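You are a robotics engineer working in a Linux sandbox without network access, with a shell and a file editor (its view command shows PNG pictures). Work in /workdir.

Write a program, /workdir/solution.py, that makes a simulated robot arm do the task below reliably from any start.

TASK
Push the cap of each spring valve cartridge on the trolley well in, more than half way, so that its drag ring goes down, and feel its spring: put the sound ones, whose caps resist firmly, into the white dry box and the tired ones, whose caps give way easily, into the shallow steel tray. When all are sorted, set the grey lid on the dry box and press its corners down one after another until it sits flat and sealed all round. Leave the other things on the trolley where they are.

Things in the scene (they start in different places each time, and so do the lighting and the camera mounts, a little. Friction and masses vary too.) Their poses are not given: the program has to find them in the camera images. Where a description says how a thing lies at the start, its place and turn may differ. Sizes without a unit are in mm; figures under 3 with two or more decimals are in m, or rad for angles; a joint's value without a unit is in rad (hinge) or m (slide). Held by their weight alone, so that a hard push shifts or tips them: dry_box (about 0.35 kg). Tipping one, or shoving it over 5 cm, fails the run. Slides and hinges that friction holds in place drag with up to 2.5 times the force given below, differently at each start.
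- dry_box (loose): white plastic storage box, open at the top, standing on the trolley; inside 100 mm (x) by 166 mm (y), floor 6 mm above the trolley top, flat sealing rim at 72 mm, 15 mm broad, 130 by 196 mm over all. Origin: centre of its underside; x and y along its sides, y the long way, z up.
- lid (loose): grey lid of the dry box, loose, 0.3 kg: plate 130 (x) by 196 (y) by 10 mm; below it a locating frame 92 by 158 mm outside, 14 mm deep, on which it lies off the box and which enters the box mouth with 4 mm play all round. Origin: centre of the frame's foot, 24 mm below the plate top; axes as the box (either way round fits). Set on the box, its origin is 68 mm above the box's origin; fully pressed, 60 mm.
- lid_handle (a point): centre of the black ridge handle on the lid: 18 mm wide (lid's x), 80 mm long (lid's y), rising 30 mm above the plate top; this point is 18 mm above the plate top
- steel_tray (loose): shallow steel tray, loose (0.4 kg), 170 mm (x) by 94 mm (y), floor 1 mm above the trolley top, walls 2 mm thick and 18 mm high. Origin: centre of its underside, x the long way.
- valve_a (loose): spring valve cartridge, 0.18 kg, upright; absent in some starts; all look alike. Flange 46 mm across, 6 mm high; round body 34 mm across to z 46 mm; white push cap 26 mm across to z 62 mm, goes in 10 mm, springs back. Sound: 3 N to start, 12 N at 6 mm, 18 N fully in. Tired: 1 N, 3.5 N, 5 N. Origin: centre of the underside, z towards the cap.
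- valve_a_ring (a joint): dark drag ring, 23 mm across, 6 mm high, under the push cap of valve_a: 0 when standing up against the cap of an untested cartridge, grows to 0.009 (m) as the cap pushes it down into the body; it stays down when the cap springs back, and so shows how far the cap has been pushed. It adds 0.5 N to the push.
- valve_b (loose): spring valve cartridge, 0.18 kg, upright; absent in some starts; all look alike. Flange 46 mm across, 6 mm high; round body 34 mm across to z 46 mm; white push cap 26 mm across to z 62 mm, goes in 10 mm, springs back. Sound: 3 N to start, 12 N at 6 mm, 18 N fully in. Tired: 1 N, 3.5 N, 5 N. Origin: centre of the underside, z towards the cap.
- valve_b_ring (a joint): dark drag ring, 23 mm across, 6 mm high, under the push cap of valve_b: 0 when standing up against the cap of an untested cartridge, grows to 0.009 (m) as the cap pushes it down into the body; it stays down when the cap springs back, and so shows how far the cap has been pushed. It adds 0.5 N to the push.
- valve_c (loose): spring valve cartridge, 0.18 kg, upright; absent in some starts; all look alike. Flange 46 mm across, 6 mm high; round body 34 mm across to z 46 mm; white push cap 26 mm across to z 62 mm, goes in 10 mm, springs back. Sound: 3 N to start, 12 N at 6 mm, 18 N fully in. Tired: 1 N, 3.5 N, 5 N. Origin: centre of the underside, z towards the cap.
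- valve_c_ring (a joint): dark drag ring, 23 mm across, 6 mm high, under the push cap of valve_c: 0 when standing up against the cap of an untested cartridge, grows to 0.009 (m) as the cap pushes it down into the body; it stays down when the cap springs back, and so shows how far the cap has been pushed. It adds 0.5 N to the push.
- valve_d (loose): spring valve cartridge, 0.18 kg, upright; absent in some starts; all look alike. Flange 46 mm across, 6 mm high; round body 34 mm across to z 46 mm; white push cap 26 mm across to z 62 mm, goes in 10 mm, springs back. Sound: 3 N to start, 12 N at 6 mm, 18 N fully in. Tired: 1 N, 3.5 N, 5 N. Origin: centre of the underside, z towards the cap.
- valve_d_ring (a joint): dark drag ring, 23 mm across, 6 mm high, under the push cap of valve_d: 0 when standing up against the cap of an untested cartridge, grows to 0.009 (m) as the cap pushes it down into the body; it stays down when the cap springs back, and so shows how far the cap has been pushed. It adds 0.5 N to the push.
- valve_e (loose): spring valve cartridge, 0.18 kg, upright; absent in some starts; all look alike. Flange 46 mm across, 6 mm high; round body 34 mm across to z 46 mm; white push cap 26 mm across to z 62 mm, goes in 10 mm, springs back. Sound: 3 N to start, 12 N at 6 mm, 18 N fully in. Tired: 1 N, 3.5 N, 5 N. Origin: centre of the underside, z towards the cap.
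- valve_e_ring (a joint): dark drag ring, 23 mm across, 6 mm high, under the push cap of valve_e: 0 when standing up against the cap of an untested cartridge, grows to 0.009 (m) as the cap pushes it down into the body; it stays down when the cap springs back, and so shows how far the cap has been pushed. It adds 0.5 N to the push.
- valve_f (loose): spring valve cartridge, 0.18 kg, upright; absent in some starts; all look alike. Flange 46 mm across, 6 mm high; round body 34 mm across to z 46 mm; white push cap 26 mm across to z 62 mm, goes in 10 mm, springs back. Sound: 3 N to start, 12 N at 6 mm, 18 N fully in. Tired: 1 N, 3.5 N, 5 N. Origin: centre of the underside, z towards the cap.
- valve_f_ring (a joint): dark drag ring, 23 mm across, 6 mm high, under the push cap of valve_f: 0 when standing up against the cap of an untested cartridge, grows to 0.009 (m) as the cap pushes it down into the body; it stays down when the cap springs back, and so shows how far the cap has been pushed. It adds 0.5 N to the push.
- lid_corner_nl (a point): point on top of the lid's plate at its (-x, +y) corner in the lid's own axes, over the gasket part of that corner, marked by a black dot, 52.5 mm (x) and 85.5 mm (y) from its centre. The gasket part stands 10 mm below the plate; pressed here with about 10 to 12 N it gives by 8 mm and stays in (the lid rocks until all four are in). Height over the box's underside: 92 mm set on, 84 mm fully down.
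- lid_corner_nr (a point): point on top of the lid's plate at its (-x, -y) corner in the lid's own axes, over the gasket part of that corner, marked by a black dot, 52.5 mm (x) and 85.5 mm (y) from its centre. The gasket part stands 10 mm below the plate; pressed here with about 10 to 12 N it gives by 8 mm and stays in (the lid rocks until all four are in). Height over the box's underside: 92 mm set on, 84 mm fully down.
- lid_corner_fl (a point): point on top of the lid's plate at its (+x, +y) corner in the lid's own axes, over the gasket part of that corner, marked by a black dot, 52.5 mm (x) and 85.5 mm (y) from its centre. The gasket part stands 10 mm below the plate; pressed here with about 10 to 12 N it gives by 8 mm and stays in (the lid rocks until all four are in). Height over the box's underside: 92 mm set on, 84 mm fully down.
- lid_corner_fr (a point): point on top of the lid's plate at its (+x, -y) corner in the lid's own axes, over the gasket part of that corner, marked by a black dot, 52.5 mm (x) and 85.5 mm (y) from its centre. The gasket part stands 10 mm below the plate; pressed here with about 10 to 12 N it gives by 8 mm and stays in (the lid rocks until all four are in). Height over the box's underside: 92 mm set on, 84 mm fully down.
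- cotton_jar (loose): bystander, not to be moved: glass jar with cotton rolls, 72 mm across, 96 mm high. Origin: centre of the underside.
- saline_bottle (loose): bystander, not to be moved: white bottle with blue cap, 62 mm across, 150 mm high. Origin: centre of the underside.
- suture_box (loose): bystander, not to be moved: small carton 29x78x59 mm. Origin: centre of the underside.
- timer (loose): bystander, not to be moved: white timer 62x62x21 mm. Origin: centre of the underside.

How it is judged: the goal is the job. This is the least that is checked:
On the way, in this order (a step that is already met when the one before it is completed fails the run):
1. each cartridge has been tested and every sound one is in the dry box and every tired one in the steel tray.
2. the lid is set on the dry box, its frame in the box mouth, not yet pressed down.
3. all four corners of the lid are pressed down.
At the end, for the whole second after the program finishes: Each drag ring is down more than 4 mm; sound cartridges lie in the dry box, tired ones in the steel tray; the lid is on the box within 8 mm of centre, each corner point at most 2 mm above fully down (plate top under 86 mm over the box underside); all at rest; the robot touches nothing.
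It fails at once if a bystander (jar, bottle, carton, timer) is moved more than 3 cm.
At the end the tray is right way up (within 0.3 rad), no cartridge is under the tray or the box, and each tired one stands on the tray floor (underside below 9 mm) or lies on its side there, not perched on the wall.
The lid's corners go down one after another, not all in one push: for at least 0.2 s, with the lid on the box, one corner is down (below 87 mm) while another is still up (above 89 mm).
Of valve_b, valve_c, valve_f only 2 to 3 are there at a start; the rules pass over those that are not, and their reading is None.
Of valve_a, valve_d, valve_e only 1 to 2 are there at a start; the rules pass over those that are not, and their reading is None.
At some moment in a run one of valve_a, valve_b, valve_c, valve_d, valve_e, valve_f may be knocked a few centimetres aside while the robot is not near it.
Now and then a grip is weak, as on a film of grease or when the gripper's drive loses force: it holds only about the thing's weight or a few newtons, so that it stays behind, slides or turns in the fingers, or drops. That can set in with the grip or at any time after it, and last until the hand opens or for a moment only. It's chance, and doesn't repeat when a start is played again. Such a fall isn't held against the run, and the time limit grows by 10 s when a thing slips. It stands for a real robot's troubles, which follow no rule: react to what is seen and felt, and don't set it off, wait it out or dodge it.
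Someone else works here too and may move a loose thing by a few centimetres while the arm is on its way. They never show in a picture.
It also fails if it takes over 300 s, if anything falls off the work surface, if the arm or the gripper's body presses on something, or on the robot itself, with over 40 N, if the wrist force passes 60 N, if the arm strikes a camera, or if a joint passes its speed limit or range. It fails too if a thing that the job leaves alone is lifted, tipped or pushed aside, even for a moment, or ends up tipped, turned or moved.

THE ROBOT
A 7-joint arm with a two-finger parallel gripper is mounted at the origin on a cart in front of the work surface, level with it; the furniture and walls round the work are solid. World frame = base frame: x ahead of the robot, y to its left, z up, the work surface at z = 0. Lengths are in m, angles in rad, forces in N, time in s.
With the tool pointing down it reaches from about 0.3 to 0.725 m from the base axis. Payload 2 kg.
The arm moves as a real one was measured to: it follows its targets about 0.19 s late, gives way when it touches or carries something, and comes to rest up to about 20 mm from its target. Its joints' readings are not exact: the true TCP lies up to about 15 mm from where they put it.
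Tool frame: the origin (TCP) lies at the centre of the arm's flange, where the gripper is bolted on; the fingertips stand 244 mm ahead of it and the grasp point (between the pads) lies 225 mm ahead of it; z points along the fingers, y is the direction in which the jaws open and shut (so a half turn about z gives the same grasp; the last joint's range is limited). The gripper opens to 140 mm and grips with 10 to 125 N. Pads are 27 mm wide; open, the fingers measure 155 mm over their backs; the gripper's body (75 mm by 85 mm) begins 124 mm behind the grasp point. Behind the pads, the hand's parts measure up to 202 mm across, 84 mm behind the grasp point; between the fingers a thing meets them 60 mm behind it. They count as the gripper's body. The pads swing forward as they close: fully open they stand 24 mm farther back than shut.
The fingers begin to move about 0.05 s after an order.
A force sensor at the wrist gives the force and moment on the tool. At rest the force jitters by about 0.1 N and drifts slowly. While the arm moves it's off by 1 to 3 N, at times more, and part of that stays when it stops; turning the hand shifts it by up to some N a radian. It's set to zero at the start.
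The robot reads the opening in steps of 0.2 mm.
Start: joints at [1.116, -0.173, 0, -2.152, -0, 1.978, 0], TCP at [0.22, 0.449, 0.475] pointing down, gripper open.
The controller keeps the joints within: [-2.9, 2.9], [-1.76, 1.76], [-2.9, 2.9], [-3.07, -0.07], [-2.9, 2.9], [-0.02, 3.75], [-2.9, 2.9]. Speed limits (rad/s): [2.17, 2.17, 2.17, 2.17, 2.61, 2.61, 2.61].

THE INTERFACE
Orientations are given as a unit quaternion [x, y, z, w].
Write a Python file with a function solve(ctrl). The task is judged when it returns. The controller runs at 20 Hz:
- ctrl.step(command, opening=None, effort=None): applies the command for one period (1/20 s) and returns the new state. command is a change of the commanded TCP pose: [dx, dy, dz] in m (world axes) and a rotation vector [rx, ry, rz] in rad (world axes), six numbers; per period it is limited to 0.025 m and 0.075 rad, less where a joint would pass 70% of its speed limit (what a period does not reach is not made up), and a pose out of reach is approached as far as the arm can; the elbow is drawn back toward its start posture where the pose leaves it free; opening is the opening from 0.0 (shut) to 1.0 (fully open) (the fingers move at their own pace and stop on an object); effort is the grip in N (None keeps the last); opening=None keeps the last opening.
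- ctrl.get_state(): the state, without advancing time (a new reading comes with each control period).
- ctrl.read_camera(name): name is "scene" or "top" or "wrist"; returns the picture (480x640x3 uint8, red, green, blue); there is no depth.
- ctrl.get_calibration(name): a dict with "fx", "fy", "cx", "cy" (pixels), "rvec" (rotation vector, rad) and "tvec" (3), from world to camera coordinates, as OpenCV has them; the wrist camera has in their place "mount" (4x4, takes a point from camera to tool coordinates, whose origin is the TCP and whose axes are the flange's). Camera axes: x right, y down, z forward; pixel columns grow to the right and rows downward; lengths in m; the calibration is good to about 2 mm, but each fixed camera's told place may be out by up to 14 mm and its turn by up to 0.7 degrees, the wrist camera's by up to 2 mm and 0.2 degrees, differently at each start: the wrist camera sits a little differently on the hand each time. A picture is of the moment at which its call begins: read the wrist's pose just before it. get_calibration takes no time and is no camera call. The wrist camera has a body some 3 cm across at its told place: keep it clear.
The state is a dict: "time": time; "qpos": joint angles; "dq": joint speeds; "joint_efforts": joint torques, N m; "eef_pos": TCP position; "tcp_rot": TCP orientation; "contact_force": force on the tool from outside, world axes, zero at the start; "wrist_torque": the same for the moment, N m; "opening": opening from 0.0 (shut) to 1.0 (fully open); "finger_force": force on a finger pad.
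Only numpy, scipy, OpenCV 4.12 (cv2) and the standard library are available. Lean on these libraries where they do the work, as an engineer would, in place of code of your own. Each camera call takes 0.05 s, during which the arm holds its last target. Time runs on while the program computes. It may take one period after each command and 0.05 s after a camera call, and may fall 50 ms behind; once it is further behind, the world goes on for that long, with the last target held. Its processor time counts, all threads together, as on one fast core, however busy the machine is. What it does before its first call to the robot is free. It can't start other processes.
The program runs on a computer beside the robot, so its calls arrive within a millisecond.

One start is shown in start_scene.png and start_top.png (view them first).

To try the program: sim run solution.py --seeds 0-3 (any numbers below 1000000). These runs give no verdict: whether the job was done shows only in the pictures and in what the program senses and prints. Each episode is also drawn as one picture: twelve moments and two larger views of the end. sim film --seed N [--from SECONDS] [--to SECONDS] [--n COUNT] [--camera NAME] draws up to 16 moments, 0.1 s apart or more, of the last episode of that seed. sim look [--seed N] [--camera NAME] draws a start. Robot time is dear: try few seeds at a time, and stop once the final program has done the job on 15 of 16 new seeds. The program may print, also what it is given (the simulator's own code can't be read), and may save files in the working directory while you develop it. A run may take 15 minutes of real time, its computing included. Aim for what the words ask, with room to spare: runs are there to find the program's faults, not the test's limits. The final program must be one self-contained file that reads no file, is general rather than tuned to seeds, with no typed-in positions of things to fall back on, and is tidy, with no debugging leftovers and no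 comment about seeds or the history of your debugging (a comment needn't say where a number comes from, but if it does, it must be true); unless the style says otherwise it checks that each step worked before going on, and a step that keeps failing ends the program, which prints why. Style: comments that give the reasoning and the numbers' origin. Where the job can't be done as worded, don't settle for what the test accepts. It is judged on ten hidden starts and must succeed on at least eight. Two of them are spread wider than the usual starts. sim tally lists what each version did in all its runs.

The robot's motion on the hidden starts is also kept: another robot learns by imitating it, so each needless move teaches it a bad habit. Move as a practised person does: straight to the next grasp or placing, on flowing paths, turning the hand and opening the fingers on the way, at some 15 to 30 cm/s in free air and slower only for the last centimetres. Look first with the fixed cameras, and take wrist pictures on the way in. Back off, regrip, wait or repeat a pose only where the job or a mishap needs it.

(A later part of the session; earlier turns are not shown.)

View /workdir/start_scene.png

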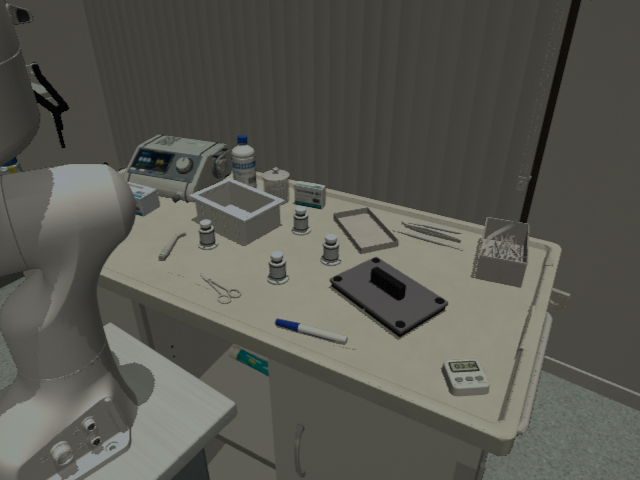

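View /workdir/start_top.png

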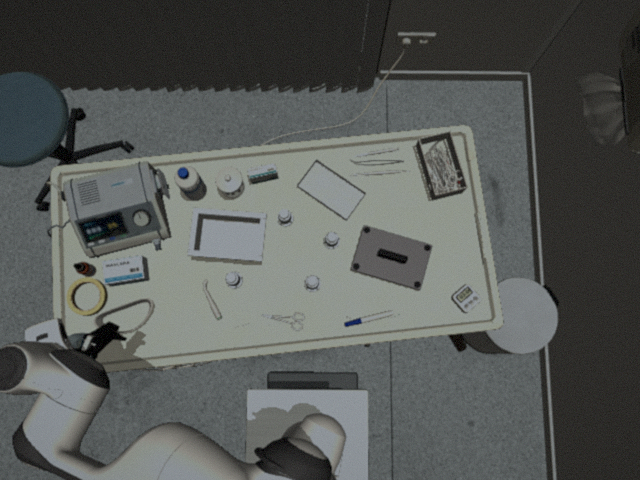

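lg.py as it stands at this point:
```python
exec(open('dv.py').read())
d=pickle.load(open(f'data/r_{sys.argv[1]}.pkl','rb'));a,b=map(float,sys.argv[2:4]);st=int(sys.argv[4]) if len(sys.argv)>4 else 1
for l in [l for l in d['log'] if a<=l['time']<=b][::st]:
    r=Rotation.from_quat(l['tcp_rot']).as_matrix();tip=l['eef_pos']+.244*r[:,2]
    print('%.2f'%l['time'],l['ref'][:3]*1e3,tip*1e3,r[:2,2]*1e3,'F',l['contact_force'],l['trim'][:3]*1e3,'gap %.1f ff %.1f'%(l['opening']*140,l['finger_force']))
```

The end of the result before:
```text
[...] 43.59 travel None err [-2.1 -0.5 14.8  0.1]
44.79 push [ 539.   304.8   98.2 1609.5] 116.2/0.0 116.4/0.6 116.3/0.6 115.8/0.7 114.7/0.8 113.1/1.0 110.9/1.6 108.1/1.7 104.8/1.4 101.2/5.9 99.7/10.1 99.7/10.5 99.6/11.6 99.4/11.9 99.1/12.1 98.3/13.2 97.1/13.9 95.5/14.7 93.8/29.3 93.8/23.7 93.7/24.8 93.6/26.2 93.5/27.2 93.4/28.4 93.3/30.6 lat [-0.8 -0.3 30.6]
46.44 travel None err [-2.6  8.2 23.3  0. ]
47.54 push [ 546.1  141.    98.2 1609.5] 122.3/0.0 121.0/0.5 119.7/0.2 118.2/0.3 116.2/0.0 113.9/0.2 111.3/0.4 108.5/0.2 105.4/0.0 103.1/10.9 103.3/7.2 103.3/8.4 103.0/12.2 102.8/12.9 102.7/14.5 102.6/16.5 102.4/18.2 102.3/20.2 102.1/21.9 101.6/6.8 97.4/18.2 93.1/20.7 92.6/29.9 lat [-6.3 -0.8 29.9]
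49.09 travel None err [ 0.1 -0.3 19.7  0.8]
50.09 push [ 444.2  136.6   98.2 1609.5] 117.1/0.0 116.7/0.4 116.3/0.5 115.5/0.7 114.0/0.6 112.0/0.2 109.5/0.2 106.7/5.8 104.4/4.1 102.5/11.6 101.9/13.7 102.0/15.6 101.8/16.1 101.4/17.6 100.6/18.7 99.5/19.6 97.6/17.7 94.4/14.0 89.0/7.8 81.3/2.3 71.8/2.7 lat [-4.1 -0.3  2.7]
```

View /workdir/pics/film_29_1.png

```bash
cd /workdir; python3 lg.py e10ce 10.8 12.5; cat > sf.py <<'E'
exec(open('dv.py').read())
d=pickle.load(open(f'data/r_{sys.argv[1]}.pkl','rb'));S=dict(valve=VALVE,box=BOX,tray=TRAY,lid=LID);ims=[]
for i in map(int,sys.argv[2:]):
    n,s,im=d['pics'][i];fs=[f for f in d['fits'] if f[0]==i];v=wrist(im,s,d['cal'][n]) if n=='wrist' else fixed(im,d['cal'][n])
    if fs: f=max(fs,key=lambda f:f[4]*(f[5]>.3));v.rot,v.pos=f[6:8]
    th=[Thing(S[f[1]],f[2],f[3])] if fs else []
    o=draw(v,th,1,1.2) if n=='wrist' else draw(v,th,2,1.6)[220:700,240:880] if n=='scene' else draw(v,th,2,1.3)[240:720,320:960]
    o=o.copy();cv2.putText(o,'%d %.1f'%(i,s['time']),(5,22),0,.7,(255,255,0),2);ims.append(o)
save('z',ims,3)
E
python3 sf.py e10ce 23 24 35 45 47 49 50 52 -2
```

View /workdir/pics/z.png

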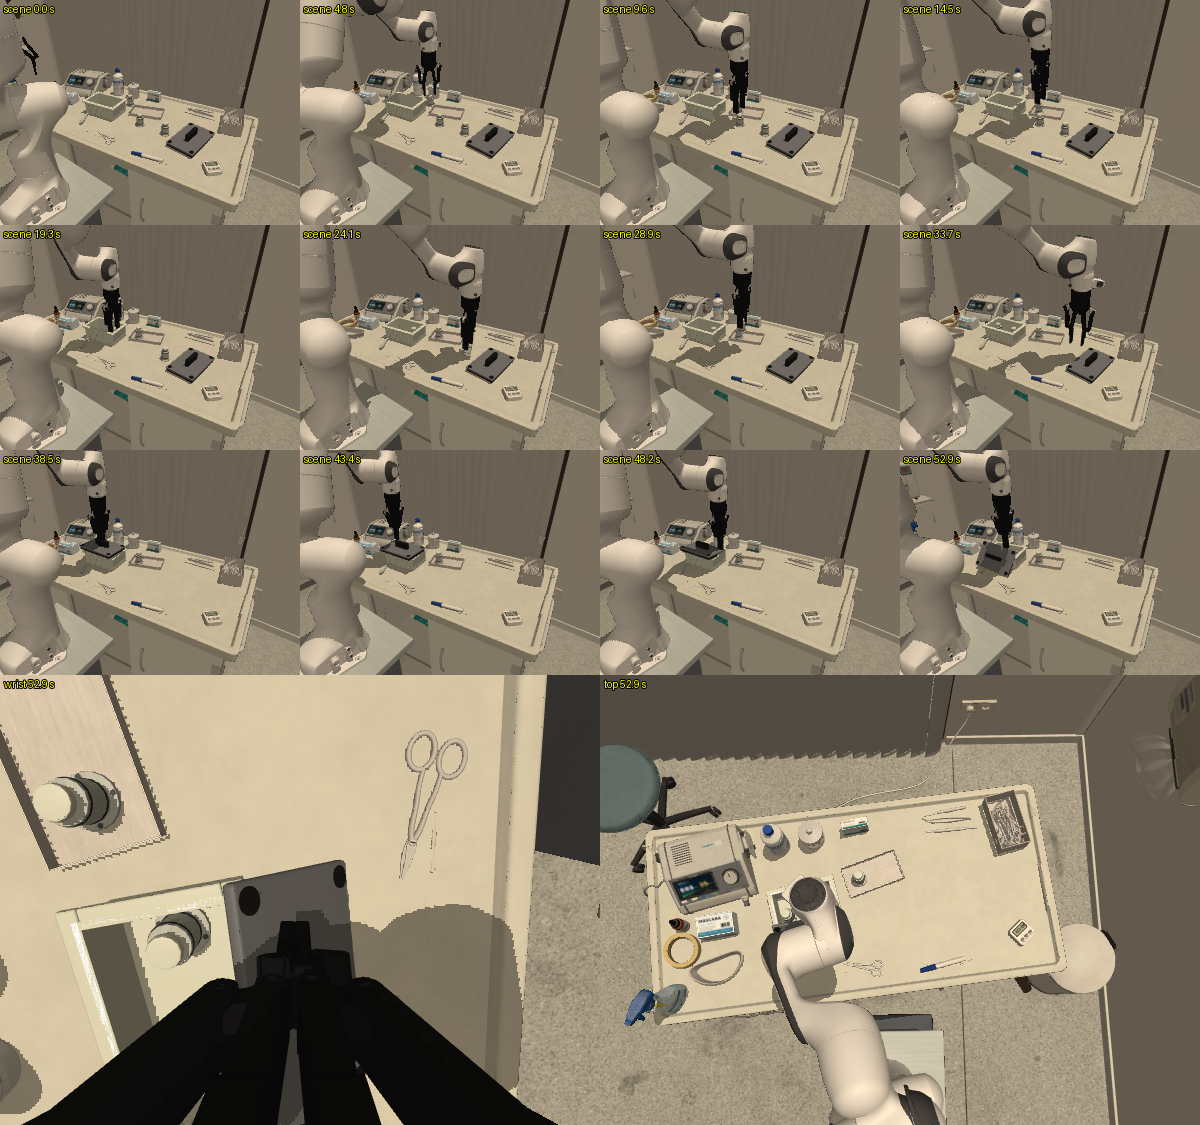

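```text
10.80 [516.1  -2.6  24.7] [515.2  -2.5  59.6] [ 2.3 -0.3] F [-1.3  1.1 18.8] [-2.1  0.3  3.6] gap 0.0 ff 9.7
10.85 [516.1  -2.6  22.7] [515.3  -2.5  59.5] [ 2.7 -0.3] F [-3.2  1.2 22.9] [-2.5  0.3  3.6] gap 0.0 ff 11.2
10.90 [516.1  -2.6  20.7] [515.2  -2.5  59.4] [ 2.6 -0.2] F [-2.7  1.  24.7] [-3.3  0.3  3.6] gap 0.0 ff 12.3
10.95 [516.1  -2.6  23.3] [515.2  -2.5  59.4] [ 2.4 -0.1] F [-2.5  1.2 25.5] [-3.9  0.3  3.6] gap 0.0 ff 12.6
11.00 [516.1  -2.6  28.5] [515.1  -2.5  59.4] [ 2.3 -0.1] F [-1.9  0.8 25.8] [-4.5  0.3  3.6] gap 0.0 ff 12.8
11.05 [516.1  -2.6  36.3] [514.8  -2.5  59.5] [1.5 0. ] F [ 2.8  1.2 16.9] [-5.1  0.2  3.6] gap 0.0 ff 8.3
11.10 [516.1  -2.6  44.3] [514.7  -2.5  59.8] [1.3 0.1] F [ 3.9  1.  15.5] [-4.6  0.2  3.6] gap 0.0 ff 8.1
11.15 [516.1  -2.6  51.2] [514.8  -2.5  61.1] [0.7 0.2] F [ 3.3  0.4 13.3] [-4.   0.2  3.6] gap 0.0 ff 7.1
11.20 [516.1  -2.6  56.8] [514.9  -2.5  63.2] [-0.1  0.4] F [ 2.3  0.6 11.2] [-3.4  0.1  3.6] gap 0.0 ff 5.6
11.25 [516.1  -2.6  61.5] [514.9  -2.5  65.4] [-0.6  0.6] F [2.8 0.3 8.1] [-3.1 -0.   3.6] gap 0.0 ff 4.1
11.30 [516.1  -2.6  65.2] [514.9  -2.5  67.4] [-1.   0.8] F [2.6 0.5 5.2] [-2.7 -0.2  3.6] gap 0.0 ff 2.6
11.35 [516.1  -2.6  66.3] [514.8  -2.5  69. ] [-1.5  1. ] F [2.9 0.8 3.1] [-2.7 -0.2  3.3] gap 0.0 ff 1.6
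11.40 [516.1  -2.6  65.9] [513.4  -2.5  69.5] [-5.5  1.2] F [-0.9  0.7  2.4] [-2.6 -0.2  3. ] gap 10.0 ff 0.8
11.45 [516.1  -2.6  62.9] [512.5  -2.6  68.8] [-7.6  1.1] F [-0.8  0.6  4.4] [-2.6 -0.2  2.7] gap 22.3 ff 2.1
11.50 [516.1  -2.6  57.4] [512.1  -2.7  67.7] [-8.3  1. ] F [-1.3  0.4  5.7] [-2.6 -0.2  2.4] gap 34.9 ff 3.1
11.55 [516.1  -2.6  51.4] [514.3  -2.9  66.8] [-2.1  0.8] F [0.1 0.7 6.8] [-2.4 -0.2  2.1] gap 47.4 ff 3.1
11.60 [516.1  -2.6  46.5] [517.8  -2.9  65.6] [8.4 0.5] F [0.8 1.3 6.6] [-2.4 -0.1  2.1] gap 51.8 ff 3.1
11.65 [516.1  -2.6  42.6] [520.8  -2.7  64. ] [17.4  0.2] F [1.7 0.8 7.5] [-2.4 -0.1  2. ] gap 52.0 ff 3.7
11.70 [516.1  -2.6  39.5] [523.3  -2.3  62.5] [24.1  0.1] F [1.9 1.3 8.1] [-2.4 -0.1  2. ] gap 52.0 ff 4.2
11.75 [516.1  -2.6  37.2] [525.2  -1.9  61.1] [29.  -0.1] F [3.2 1.8 9.4] [-2.4 -0.1  1.9] gap 52.0 ff 4.7
11.80 [516.1  -2.6  35.4] [526.8  -1.4  59.7] [32.7 -0.2] F [ 3.4  1.8 10.2] [-2.4 -0.1  1.7] gap 52.0 ff 5.1
11.85 [516.1  -2.6  34.2] [528.4  -1.2  58.3] [36.2 -0.3] F [ 3.9  1.5 11.7] [-2.5 -0.2  1.4] gap 52.0 ff 5.6
11.90 [516.1  -2.6  33.3] [530.   -1.1  56.8] [40.  -0.5] F [ 4.9  2.3 12.4] [-2.6 -0.2  1. ] gap 52.0 ff 6.1
11.95 [516.1  -2.6  32.7] [531.9  -1.   55.3] [44.4 -0.6] F [ 6.   2.1 12.7] [-2.7 -0.3  0.5] gap 52.0 ff 6.5
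12.00 [516.1  -2.6  32.3] [533.8  -1.1  53.6] [49.  -0.8] F [ 7.2  2.  12.4] [-2.9 -0.3 -0.1] gap 52.0 ff 6.8
12.05 [516.1  -2.6  32.3] [535.5  -1.   52. ] [53.1 -0.9] F [ 7.9  2.5 13.2] [-3.1 -0.4 -0.8] gap 52.0 ff 7.1
12.10 [516.1  -2.6  32.3] [538.6  -0.6  51.3] [61.1 -0.6] F [11.7  3.9 17.6] [-3.4 -0.5 -1.7] gap 42.4 ff 10.2
12.15 [516.1  -2.6  32.3] [542.4   0.1  52.9] [69.6  0.5] F [ 4.9  3.2 26.1] [-3.9 -0.6 -2.6] gap 30.6 ff 37.8
12.20 [516.1  -2.6  32.3] [542.9   0.5  55.1] [69.1  1.1] F [ 4.7  3.  28.7] [-4.4 -0.8 -3.8] gap 24.6 ff 43.8
12.25 [516.1  -2.6  32.3] [542.6   0.5  58.9] [66.4  1.7] F [ 4.9  3.  33.4] [-5.1 -1.  -5.3] gap 17.1 ff 45.8
12.30 [516.1  -2.6  32.3] [542.6   0.1  63.5] [66.   2.1] F [ 5.6  2.5 35.6] [-5.8 -1.2 -7.2] gap 7.1 ff 46.4
12.35 [516.1  -2.6  32.3] [540.7  -0.6  66.3] [61.3  2.4] F [ 4.4  1.1 23.1] [-6.6 -1.3 -9.5] gap 1.1 ff 23.2
12.40 [516.1  -2.6  32.3] [537.5  -1.5  66.2] [53.   2.5] F [ 2.   1.4 36.1] [ -7.3  -1.4 -12. ] gap 0.9 ff 29.6
12.45 [537.5  -1.5  66.2] [535.7  -2.4  66.1] [48.1  2.5] F [ 0.7  1.7 39.8] [ -8.   -1.5 -14.5] gap 0.9 ff 31.6
12.50 [537.5  -1.5  66.2] [533.6  -2.9  64.6] [43.4  2.5] F [ 1.2  2.1 26.3] [ -8.1  -1.5 -15. ] gap 10.9 ff 10.9
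```

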